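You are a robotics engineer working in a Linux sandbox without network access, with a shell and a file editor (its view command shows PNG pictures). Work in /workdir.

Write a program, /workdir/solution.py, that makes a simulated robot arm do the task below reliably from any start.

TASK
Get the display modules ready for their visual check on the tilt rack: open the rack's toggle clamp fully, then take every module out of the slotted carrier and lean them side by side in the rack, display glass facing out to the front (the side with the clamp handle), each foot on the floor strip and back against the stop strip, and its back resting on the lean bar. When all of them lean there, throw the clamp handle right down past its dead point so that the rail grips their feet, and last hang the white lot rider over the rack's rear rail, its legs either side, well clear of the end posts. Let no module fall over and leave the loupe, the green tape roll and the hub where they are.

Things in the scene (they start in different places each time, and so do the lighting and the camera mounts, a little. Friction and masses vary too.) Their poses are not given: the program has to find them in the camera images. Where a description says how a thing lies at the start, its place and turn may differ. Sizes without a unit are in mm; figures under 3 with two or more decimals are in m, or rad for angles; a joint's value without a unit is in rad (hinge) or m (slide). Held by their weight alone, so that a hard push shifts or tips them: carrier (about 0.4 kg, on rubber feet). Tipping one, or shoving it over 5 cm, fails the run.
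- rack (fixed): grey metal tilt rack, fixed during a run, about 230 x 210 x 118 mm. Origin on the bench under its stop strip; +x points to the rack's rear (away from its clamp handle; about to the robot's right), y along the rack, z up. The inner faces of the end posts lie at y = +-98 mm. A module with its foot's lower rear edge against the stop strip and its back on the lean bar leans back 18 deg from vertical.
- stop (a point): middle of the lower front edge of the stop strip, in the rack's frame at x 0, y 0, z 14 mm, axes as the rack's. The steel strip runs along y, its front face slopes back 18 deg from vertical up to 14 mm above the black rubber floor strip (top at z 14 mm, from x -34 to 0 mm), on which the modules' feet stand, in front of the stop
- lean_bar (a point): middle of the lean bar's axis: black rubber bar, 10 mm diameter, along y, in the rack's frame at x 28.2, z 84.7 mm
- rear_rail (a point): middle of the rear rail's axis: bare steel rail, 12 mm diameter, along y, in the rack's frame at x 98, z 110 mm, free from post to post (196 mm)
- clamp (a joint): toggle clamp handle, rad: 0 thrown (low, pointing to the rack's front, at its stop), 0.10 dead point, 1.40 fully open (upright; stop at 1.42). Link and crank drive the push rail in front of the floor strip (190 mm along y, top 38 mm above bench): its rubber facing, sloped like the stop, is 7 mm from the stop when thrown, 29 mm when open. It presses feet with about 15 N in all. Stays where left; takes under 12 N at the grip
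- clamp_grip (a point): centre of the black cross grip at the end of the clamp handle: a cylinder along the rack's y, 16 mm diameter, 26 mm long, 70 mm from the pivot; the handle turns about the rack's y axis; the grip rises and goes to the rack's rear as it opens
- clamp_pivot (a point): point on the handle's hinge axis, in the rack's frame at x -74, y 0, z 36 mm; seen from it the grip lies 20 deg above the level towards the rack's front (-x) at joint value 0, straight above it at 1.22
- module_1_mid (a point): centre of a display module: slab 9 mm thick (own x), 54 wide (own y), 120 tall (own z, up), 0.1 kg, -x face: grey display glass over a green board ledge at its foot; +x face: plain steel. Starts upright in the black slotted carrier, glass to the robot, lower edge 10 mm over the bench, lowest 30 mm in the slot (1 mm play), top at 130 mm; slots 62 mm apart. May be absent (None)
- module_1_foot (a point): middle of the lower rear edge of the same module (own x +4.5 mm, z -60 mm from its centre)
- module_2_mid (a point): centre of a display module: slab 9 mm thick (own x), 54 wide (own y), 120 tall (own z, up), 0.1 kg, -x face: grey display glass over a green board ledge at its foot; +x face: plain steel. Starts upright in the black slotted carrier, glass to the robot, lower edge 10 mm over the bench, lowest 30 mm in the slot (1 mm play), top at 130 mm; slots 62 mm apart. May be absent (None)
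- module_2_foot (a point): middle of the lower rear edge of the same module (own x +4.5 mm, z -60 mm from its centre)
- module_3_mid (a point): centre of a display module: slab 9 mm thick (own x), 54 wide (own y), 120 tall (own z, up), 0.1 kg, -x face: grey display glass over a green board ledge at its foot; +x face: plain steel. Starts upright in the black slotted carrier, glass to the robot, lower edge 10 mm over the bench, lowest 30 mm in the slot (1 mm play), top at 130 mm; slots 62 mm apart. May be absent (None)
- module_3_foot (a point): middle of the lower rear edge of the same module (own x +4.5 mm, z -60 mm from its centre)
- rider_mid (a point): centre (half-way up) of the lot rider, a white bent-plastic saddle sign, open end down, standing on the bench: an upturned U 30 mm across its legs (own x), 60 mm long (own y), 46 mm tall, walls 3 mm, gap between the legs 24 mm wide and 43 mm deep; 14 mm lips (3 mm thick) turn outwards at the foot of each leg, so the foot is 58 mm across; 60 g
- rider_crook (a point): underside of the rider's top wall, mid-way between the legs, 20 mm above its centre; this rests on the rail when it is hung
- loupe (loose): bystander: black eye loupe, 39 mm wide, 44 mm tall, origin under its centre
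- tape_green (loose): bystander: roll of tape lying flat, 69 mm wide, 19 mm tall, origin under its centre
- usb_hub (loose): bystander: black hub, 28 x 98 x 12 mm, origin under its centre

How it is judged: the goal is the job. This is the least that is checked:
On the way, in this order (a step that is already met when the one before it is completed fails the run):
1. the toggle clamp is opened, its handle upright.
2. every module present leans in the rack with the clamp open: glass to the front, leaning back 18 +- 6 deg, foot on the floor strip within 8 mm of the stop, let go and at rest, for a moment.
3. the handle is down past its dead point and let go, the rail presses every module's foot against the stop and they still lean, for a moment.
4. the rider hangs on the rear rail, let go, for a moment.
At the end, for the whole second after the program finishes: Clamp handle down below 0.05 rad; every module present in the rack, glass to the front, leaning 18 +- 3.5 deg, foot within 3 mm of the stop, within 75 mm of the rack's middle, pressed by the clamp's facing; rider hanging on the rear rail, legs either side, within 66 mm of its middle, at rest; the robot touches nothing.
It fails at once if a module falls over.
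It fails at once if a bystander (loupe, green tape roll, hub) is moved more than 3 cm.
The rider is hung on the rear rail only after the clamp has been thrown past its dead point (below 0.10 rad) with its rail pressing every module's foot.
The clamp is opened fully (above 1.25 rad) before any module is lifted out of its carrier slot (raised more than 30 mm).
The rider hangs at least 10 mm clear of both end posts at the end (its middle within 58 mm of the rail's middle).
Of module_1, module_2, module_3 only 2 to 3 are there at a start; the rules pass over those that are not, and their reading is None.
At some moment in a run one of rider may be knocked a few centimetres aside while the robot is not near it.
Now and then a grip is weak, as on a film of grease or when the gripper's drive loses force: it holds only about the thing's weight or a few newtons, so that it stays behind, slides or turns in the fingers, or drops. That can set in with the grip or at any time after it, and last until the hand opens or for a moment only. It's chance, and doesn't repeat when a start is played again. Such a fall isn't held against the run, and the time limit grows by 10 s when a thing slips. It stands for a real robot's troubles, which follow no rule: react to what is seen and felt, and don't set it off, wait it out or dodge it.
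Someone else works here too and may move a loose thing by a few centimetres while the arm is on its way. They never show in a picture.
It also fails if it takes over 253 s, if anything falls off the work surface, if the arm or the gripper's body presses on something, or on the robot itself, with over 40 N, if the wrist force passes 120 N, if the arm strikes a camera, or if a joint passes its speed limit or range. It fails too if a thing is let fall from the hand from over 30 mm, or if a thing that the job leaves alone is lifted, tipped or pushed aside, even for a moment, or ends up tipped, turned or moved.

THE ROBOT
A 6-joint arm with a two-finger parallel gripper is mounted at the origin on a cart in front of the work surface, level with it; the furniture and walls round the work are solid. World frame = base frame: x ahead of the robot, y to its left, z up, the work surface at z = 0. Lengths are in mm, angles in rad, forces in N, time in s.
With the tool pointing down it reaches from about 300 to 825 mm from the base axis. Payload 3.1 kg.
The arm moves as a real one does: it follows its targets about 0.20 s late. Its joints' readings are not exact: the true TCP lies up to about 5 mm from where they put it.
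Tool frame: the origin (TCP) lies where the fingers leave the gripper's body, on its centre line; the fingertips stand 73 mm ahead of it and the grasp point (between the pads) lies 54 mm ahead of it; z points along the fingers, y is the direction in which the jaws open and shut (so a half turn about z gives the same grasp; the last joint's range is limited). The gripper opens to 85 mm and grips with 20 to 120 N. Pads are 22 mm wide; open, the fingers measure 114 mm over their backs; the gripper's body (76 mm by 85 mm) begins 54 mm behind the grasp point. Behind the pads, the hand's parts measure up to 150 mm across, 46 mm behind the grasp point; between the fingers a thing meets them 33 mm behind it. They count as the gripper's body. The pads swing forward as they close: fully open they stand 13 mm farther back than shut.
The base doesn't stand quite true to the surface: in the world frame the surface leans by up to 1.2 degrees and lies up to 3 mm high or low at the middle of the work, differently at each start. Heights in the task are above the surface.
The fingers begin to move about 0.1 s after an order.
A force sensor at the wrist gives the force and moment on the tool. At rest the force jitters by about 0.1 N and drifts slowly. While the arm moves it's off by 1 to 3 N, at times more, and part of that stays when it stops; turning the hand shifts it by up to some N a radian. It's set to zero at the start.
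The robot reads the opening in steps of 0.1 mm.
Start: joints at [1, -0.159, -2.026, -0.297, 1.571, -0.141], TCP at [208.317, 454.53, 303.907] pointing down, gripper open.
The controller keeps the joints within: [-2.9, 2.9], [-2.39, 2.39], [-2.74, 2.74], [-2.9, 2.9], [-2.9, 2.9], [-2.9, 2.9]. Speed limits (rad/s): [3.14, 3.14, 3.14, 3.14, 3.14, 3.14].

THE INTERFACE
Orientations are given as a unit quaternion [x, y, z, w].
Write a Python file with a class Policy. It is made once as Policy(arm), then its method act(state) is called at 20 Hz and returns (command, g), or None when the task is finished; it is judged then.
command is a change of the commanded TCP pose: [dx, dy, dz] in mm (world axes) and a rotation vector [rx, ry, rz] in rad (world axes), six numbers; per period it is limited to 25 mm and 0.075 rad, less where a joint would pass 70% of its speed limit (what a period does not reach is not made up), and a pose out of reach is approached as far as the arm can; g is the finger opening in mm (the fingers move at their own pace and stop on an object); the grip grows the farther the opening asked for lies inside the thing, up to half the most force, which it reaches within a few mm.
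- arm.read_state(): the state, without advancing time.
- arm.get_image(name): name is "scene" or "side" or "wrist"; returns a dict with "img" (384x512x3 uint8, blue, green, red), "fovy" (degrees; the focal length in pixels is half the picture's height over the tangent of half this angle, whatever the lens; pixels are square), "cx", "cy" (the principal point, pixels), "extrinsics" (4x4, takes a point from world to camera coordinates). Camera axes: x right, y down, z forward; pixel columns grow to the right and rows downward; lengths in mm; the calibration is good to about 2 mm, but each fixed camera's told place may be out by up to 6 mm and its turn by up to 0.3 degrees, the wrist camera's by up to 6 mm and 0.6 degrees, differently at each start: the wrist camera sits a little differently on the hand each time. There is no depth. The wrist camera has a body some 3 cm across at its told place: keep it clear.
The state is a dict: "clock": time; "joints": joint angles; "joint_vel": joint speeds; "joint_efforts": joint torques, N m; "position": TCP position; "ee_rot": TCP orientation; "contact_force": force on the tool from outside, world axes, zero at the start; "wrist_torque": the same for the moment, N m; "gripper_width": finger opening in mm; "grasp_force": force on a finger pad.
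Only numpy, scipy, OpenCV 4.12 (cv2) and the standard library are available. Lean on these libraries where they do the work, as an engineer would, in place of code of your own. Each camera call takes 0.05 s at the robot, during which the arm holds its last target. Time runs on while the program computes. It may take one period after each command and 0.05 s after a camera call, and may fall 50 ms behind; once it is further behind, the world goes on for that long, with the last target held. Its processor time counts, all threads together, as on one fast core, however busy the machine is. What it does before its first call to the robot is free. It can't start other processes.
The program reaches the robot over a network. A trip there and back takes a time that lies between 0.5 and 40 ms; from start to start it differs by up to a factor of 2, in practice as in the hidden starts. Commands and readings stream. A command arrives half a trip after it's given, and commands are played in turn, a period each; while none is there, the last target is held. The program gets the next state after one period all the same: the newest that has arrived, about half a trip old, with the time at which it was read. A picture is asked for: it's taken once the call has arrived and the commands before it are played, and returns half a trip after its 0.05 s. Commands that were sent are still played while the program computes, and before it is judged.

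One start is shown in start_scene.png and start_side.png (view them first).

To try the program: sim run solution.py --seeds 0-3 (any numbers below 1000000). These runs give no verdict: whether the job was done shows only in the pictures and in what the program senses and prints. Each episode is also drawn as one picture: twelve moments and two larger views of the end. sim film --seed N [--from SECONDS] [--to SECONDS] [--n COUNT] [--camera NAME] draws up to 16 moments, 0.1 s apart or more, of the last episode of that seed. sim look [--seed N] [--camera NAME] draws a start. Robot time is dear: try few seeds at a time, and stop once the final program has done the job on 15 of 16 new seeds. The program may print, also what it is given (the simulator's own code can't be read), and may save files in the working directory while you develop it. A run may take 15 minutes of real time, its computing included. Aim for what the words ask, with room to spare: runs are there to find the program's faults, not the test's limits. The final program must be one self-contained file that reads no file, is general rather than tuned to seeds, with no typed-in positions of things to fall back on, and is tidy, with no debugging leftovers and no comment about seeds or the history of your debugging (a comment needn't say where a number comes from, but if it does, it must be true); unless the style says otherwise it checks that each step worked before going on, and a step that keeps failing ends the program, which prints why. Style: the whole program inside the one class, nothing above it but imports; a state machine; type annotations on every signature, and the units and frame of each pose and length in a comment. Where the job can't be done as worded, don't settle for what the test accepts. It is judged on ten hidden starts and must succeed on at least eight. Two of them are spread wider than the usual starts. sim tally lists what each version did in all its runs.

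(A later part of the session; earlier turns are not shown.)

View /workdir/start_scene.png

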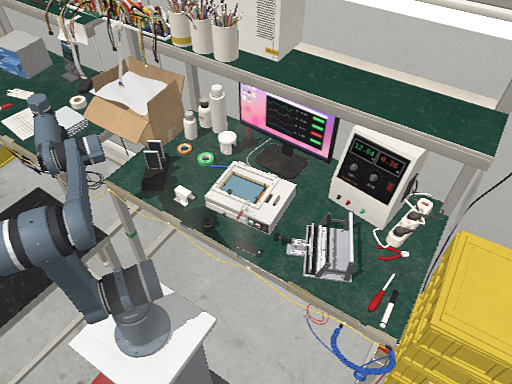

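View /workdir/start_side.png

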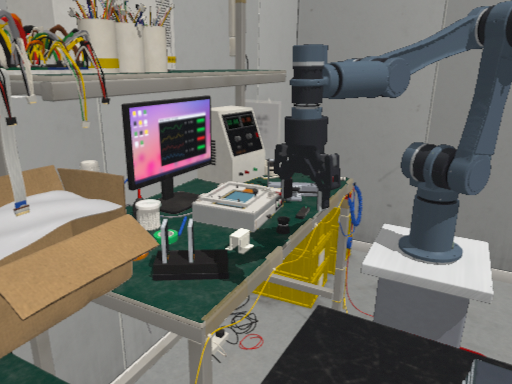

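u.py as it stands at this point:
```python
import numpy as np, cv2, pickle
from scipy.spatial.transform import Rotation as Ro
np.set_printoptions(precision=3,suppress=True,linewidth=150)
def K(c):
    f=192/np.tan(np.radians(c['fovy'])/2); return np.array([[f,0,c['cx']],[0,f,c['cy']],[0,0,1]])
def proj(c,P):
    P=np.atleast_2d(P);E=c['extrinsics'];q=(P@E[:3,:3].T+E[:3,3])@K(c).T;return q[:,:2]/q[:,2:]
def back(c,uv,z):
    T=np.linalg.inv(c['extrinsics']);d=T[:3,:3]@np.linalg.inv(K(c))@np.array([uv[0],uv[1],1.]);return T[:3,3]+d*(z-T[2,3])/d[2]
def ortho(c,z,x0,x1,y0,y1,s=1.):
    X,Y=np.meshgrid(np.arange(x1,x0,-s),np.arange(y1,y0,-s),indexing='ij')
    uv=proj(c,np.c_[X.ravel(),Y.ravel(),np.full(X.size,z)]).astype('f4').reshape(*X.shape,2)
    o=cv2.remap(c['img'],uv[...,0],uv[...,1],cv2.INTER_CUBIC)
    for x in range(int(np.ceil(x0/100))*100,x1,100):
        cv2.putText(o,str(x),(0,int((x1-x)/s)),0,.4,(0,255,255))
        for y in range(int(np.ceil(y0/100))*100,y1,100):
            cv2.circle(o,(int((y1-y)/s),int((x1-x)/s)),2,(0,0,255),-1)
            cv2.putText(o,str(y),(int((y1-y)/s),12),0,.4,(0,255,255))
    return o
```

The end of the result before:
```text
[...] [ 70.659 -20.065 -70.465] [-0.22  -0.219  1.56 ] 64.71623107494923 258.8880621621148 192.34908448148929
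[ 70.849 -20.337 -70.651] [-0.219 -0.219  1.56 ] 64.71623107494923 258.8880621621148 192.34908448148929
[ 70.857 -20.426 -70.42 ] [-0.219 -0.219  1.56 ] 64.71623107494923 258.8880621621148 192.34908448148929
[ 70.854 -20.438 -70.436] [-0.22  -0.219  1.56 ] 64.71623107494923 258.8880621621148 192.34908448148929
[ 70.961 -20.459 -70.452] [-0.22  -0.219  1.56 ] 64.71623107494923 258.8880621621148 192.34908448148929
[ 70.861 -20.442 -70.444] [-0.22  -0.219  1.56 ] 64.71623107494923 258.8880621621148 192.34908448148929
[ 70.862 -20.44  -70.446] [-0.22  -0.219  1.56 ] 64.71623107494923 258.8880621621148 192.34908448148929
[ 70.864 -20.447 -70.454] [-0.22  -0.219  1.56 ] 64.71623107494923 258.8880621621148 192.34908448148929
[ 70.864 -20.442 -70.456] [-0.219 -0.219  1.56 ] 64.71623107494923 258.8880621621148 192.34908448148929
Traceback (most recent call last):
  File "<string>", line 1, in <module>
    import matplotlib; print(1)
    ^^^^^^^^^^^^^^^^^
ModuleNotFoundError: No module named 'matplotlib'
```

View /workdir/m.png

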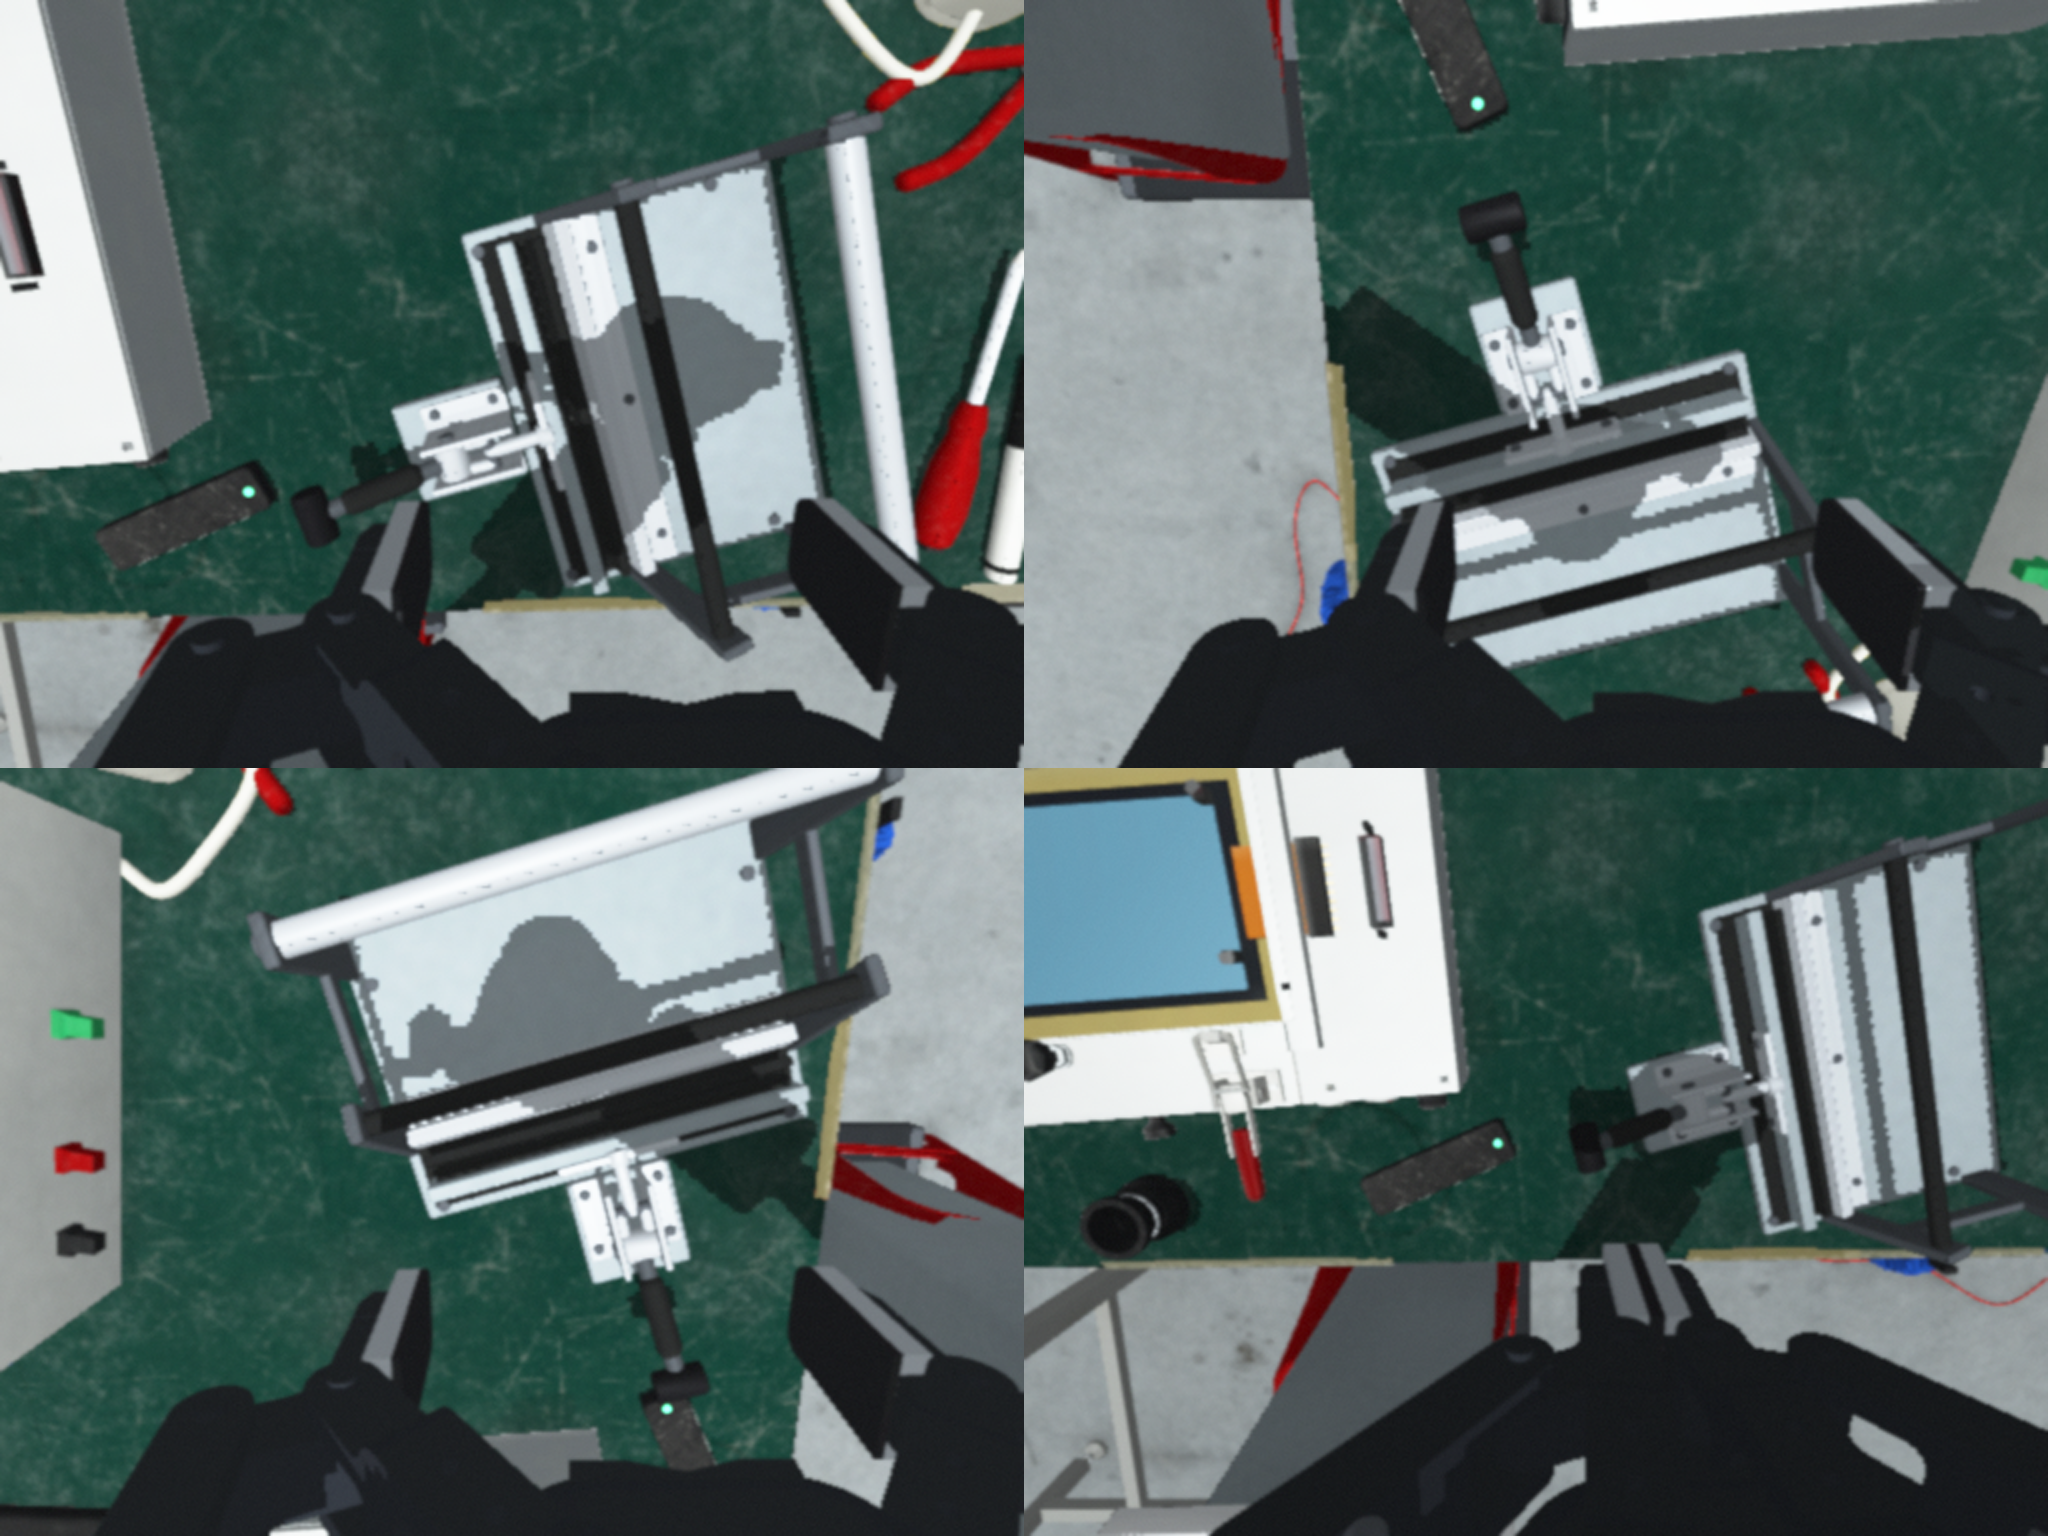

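```bash
cd /workdir; cat > ba.py <<'E'
from u import *
from scipy.optimize import least_squares
import sys
def cam(c,h):
    D=np.eye(4);D[:3,:3]=Ro.from_rotvec(h[3:6]).as_matrix();D[:3,3]=h[:3]
    return np.linalg.inv(c['extrinsics'])@D
def rays(c,uv,h):
    k=K(c);x=(uv-k[:2,2]-h[9:11])/(k[0,0]*(1+h[7]));xu=x.copy()
    for _ in range(6):
        r2=(xu**2).sum(1,keepdims=True);xu=x/(1+h[6]*r2+h[8]*r2**2)
    T=cam(c,h);d=np.c_[xu,np.ones(len(x))]@T[:3,:3].T
    return T[:3,3],d/np.linalg.norm(d,axis=1,keepdims=True)
def onplane(c,uv,h,pl):
    o,d=rays(c,uv,h);n=np.array([-pl[0],-pl[1],1]);t=(pl[2]-n@(o-[550,0,0]))/(d@n);return o+t[:,None]*d
def run(W,free):
    sift=cv2.SIFT_create(contrastThreshold=.008)
    F=[]
    for c in W:
        im=c['img'].astype(float);m=((im[...,1]>1.3*im[...,2])&(im[...,1]<130)).astype('u1')
        m=cv2.erode(m,np.ones((7,7)))
        g=cv2.createCLAHE(4,(8,8)).apply(c['img'][...,1])
        kp,de=sift.detectAndCompute(g,m);F.append((np.array([k.pt for k in kp])-.25,de))
    M=[]
    for i in range(len(W)):
        for j in range(i):
            mm=cv2.BFMatcher().knnMatch(F[i][1],F[j][1],k=2)
            mm=[a for a,b in mm if a.distance<.8*b.distance]
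            a=F[i][0][[m.queryIdx for m in mm]];b=F[j][0][[m.trainIdx for m in mm]]
            ok=np.linalg.norm(onplane(W[i],a,np.zeros(11),np.zeros(3))-onplane(W[j],b,np.zeros(11),np.zeros(3)),axis=1)<30
            if ok.sum()>15: M.append((i,j,a[ok],b[ok]))
    sig=np.array([4,4,4,.006,.006,.006,.1,.02,.1,3,3])*np.array(free)+1e-7
    def res(x,sep=False):
        h=x[:11]*sig
        r=[(onplane(W[i],a,h,x[11:]*[.01,.01,1])-onplane(W[j],b,h,x[11:]*[.01,.01,1]))[:,:2] for i,j,a,b in M]
        if sep:return r
        return np.r_[np.vstack(r).ravel(),x[:11]*1]
    x=least_squares(res,np.zeros(14),loss='soft_l1',f_scale=1).x
    s=least_squares(res,x,loss='cauchy',f_scale=.7);x=s.x
    print((x[:11]*sig)*[1,1,1,57,57,57,1,1,1,1,1],x[11:],s.cost)
    return x[:11]*sig,x[11:]*[.01,.01,1],[(m[0],m[1],len(r),np.median(r,0),np.median(abs(r-np.median(r,0)))) for m,r in zip(M,res(x,True))]
if __name__=='__main__':
  for k in (0,1):
    L,S=pickle.load(open(f'd/a{k}.pkl','rb'))
    W=[c for c in S if c['name']=='wrist'][1:11]
    run(W,[1]*6+[0]*5);run(W,[1]*11);run(W[4:],[1]*7+[0]*4)
    h,pl,r=run(W,[1]*7+[0]*4)
    for q in r:print(q)
    pickle.dump((h,pl),open(f'd/h{k}.pkl','wb'))
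E
python3 ba.py
```

```text
[  4.009  16.133 -64.79    0.097   0.223  -0.081  -0.      0.     -0.     -0.     -0.   ] [-2.32   0.044 65.551] 815.5881170108881
[  3.779  21.925 -86.617   0.036   0.178  -0.069  -0.001   0.003  -0.002  -0.624   0.483] [-2.272  0.011 87.383] 785.119513591867
[  2.469 -43.812 159.238   0.087   0.217  -0.215  -0.001   0.     -0.     -0.     -0.   ] [  -2.199    0.29  -166.33 ] 434.7977257534621
[  4.031  14.238 -57.767   0.083   0.212  -0.078  -0.002   0.     -0.     -0.      0.   ] [-2.308  0.048 58.535] 810.4750704541372
(1, 0, 280, array([ 0.16 , -0.156]), np.float64(0.2585689831722675))
(2, 0, 452, array([ 0.073, -0.005]), np.float64(0.2512383698435343))
(2, 1, 522, array([-0.102,  0.154]), np.float64(0.22748317750293978))
(3, 0, 144, array([-0.392,  0.184]), np.float64(0.22598933080540462))
(3, 1, 146, array([-0.46 ,  0.169]), np.float64(0.2111621994469175))
(3, 2, 141, array([-0.453,  0.159]), np.float64(0.24949102702078108))
(4, 3, 60, array([0.124, 0.138]), np.float64(0.2218362186675904))
(5, 3, 64, array([0.11 , 0.157]), np.float64(0.2336338584995019))
(5, 4, 544, array([-0.048, -0.083]), np.float64(0.21476277081740847))
(6, 3, 57, array([ 0.257, -0.061]), np.float64(0.2219000238975184))
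(6, 4, 226, array([-0.029, -0.187]), np.float64(0.23613040455653334))
(6, 5, 272, array([ 0.026, -0.149]), np.float64(0.19638496911204584))
(7, 3, 25, array([0.268, 0.23 ]), np.float64(0.17492972133317153))
(7, 4, 258, array([ 0.081, -0.078]), np.float64(0.21942572123514736))
(7, 5, 292, array([ 0.099, -0.068]), np.float64(0.20960466707468584))
(7, 6, 208, array([0.132, 0.154]), np.float64(0.24697723943205574))
(8, 3, 67, array([-0.089,  0.032]), np.float64(0.2348086723575875))
(8, 4, 197, array([-0.338, -0.168]), np.float64(0.2626627843765448))
(8, 5, 240, array([-0.248, -0.115]), np.float64(0.20252695514341923))
(8, 6, 245, array([-0.384,  0.046]), np.float64(0.24867542866539338))
(8, 7, 147, array([-0.539, -0.056]), np.float64(0.21897044729269055))
(9, 3, 67, array([-0.083,  0.239]), np.float64(0.23421863394744946))
(9, 4, 174, array([-0.212,  0.039]), np.float64(0.2352213695483556))
(9, 5, 182, array([-0.105,  0.101]), np.float64(0.23377192255308898))
(9, 6, 149, array([-0.135,  0.198]), np.float64(0.2215513894407195))
(9, 7, 107, array([-0.322,  0.113]), np.float64(0.20592458573008798))
(9, 8, 120, array([0.046, 0.144]), np.float64(0.20256713690605466))
[-2.983 -1.704 -1.232  0.074  0.531 -0.04  -0.     0.    -0.    -0.    -0.   ] [-0.704  1.244  3.18 ] 1112.4873974498173
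[ -3.378   7.437 -36.124   0.042   0.501  -0.021   0.      0.003  -0.003  -0.765   0.219] [-0.634  1.218 38.452] 1066.9830855775747
[ -3.905 -37.273 131.875   0.084   0.537  -0.111  -0.001   0.     -0.     -0.     -0.   ] [  -0.623    1.588 -134.379] 647.5988263532869
[-2.946 -1.858 -0.72   0.063  0.525 -0.036 -0.001  0.    -0.     0.    -0.   ] [-0.696  1.251  2.871] 1108.2826433515584
(1, 0, 390, array([ 0.172, -0.209]), np.float64(0.21935830624107666))
(2, 0, 567, array([ 0.165, -0.015]), np.float64(0.2306059967477836))
(2, 1, 701, array([-0.049,  0.159]), np.float64(0.2048664973667087))
(3, 0, 70, array([-0.562,  0.498]), np.float64(0.2901168197024617))
(3, 1, 117, array([-0.558,  0.503]), np.float64(0.23753865102736427))
(3, 2, 114, array([-0.601,  0.414]), np.float64(0.20665630066960716))
(4, 3, 136, array([0.09 , 0.175]), np.float64(0.3168835110020325))
(5, 3, 123, array([0.095, 0.111]), np.float64(0.2780729907276509))
(5, 4, 517, array([-0.038, -0.109]), np.float64(0.21973073376423713))
(6, 3, 112, array([ 0.093, -0.001]), np.float64(0.2707834870351391))
(6, 4, 330, array([ 0.007, -0.154]), np.float64(0.23475404846337256))
(6, 5, 381, array([ 0.05 , -0.107]), np.float64(0.2217425701197584))
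(7, 3, 91, array([0.241, 0.068]), np.float64(0.27161166144577464))
(7, 4, 276, array([ 0.06 , -0.059]), np.float64(0.22566374866470795))
(7, 5, 277, array([0.077, 0.025]), np.float64(0.21903895213064573))
(7, 6, 326, array([0.106, 0.13 ]), np.float64(0.24952927916532985))
(8, 3, 117, array([-0.021,  0.11 ]), np.float64(0.2226153770550212))
(8, 4, 320, array([-0.254, -0.054]), np.float64(0.248570452740978))
(8, 5, 416, array([-0.198, -0.015]), np.float64(0.23811869052482848))
(8, 6, 391, array([-0.171,  0.138]), np.float64(0.24642435588388878))
(8, 7, 287, array([-0.418,  0.031]), np.float64(0.23388297504403965))
(9, 3, 128, array([-0.058,  0.307]), np.float64(0.2278656195052733))
(9, 4, 254, array([-0.08 ,  0.027]), np.float64(0.24804977948068085))
(9, 5, 295, array([-0.025,  0.174]), np.float64(0.2438569254100429))
(9, 6, 235, array([-0.069,  0.263]), np.float64(0.24479620252702716))
(9, 7, 129, array([-0.186,  0.221]), np.float64(0.21149155266365938))
(9, 8, 228, array([0.052, 0.151]), np.float64(0.21630080392436923))
```

```bash
cd /workdir; cat > g1.py <<'E'
from ba import *
L,S=pickle.load(open('d/a1.pkl','rb'));h,pl=pickle.load(open('d/h1.pkl','rb'))
W=[c for c in S if c['name']=='wrist'][1:]
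n=np.array([-pl[0],-pl[1],1]);n/=np.linalg.norm(n)
B=np.eye(4);B[:3,:3]=Ro.align_vectors([n],[[0,0,1]])[0].as_matrix();B[:3,3]=[550,0,pl[2]]
V=[dict(c,extrinsics=np.linalg.inv(cam(c,h))@B) for c in W]
def tri(obs):
    return least_squares(lambda P:np.concatenate([proj(V[i],P)[0]-(np.array(uv)+.5)/2+.5 for i,uv in obs]),[0,-300,50]).x
a=tri([(5,(846,138)),(7,(275,940-768))]);print(a)
g=tri([(5,(316,516)),(6,(1492-1024,218)),(7,(680,1383-768))]);print(g)
b=back(V[7],(880/2,5/2),110);print(b)
yv=(a-b);yaw=np.arctan2(yv[1],yv[0])-np.pi/2
c=(a+b)/2-98*np.array([np.cos(yaw),np.sin(yaw),0]);print(c,yaw)
Rk=np.eye(4);Rk[:3,:3]=Ro.from_euler('z',yaw).as_matrix();Rk[:2,3]=c[:2]
print(np.linalg.inv(Rk)@np.r_[g,1])
U=[dict(v,extrinsics=v['extrinsics']@Rk) for v in V]
pickle.dump(U,open('d/U.pkl','wb'))
def o(c,z):
    s=.4;X,Y=np.meshgrid(np.arange(-160,120,s),np.arange(120,-120,-s))
    uv=proj(c,np.c_[X.ravel(),Y.ravel(),np.full(X.size,z)]).astype('f4').reshape(*X.shape,2)
    o=cv2.remap(c['img'],uv[...,0],uv[...,1],cv2.INTER_CUBIC)
    for x in range(-140,120,20):
        cv2.putText(o,str(x),(int((x+160)/s)-12,12),0,.4,(0,255,255))
        for y in range(-100,120,20): cv2.circle(o,(int((x+160)/s),int((120-y)/s)),1,(0,0,255),-1)
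    return o
cv2.imwrite('m.png',np.vstack([np.hstack([o(U[i],8) for i in r]) for r in ((4,5,6),(7,8,9))]))
E
python3 g1.py
```

View /workdir/m.png

```text
[  71.98  -405.118  111.542]
[ -87.328 -203.903   60.282]
[-120.141 -454.923  110.   ]
[ -48.673 -335.156  110.771] -1.3171423437612133
[-136.754   -4.482   60.282    1.   ]
```

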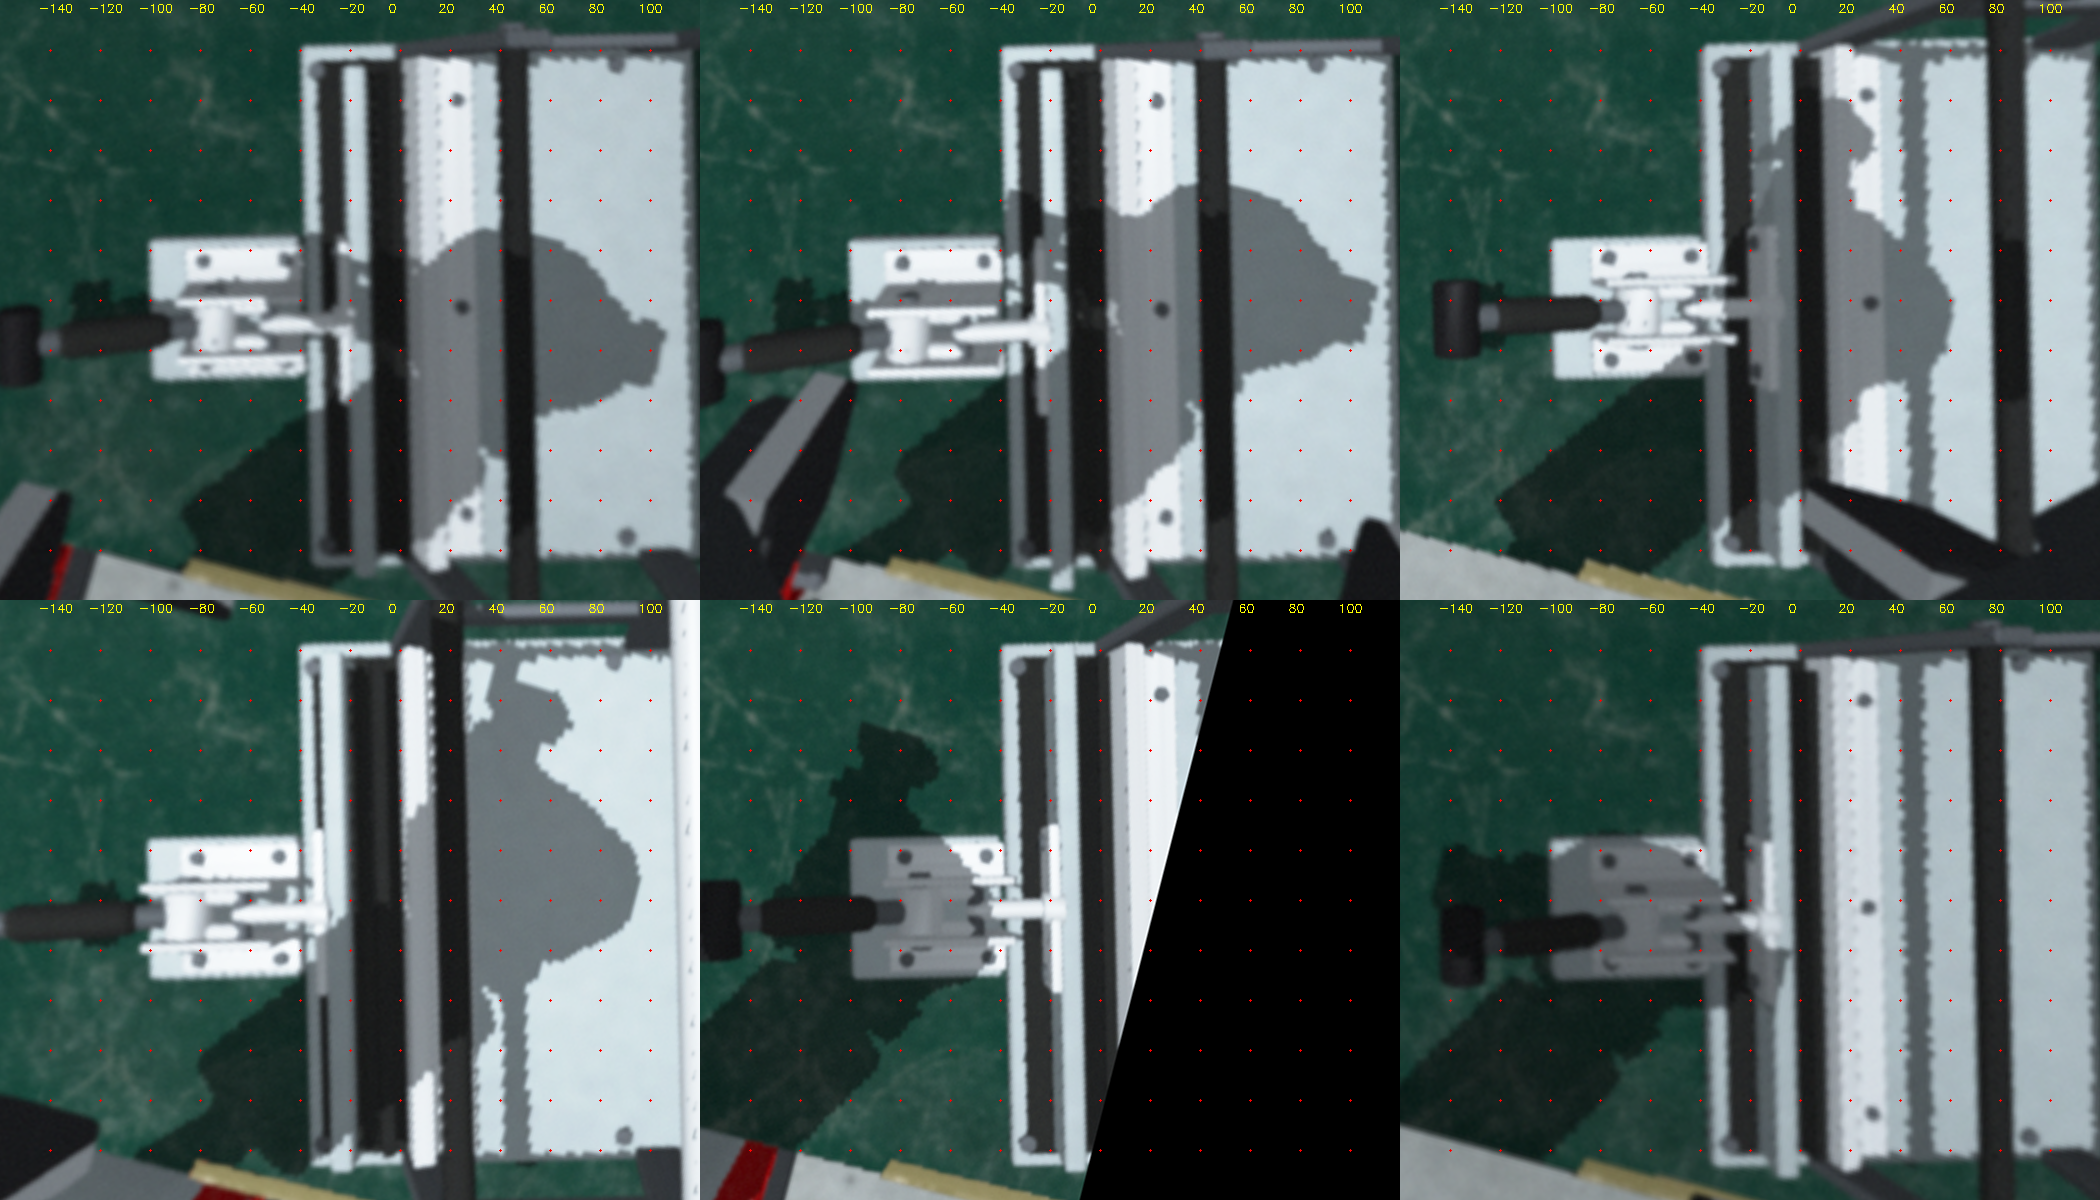

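```bash
cd /workdir; cat >> g1.py <<'E'
print('fixture',tri([(3,(403,551-384)),(4,(617-512,573-384))]),tri([(3,(155,571-384)),(1,(940-512,221))]))
for i,pts in ((5,[(158,258),(120,200),(250,265),(315,120),(350,120),(360,180),(425,130),(270,170)]),(9,[(283,190),(280,170),(250,150),(300,182)]),(0,[(235,190),(300,170),(330,130),(275,245),(240,165),(100,170)])):
    print([tuple(int(a) for a in V[i]['img'][v,u]) for u,v in pts])
sc=[c for c in S if c['name']=='scene'][0];sd=[c for c in S if c['name']=='side'][0]
cv2.imwrite('m.png',np.hstack([cv2.resize(c['img'],None,fx=2,fy=2,interpolation=cv2.INTER_CUBIC) for c in (sc,sd)]))
E
python3 g1.py
```

View /workdir/m.png

```text
[  71.98  -405.118  111.542]
[ -87.328 -203.903   60.282]
[-120.141 -454.923  110.   ]
[ -48.673 -335.156  110.771] -1.3171423437612133
[-136.754   -4.482   60.282    1.   ]
fixture [  60.973  125.523 -269.856] [  45.19   369.687 -259.532]
[(34, 30, 31), (60, 70, 30), (34, 39, 21), (43, 44, 43), (222, 215, 201), (113, 108, 98), (215, 209, 200), (105, 101, 92)]
[(17, 15, 15), (28, 32, 16), (47, 56, 17), (20, 21, 20)]
[(248, 246, 243), (248, 245, 242), (49, 52, 50), (176, 181, 173), (126, 123, 117), (124, 118, 109)]
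```

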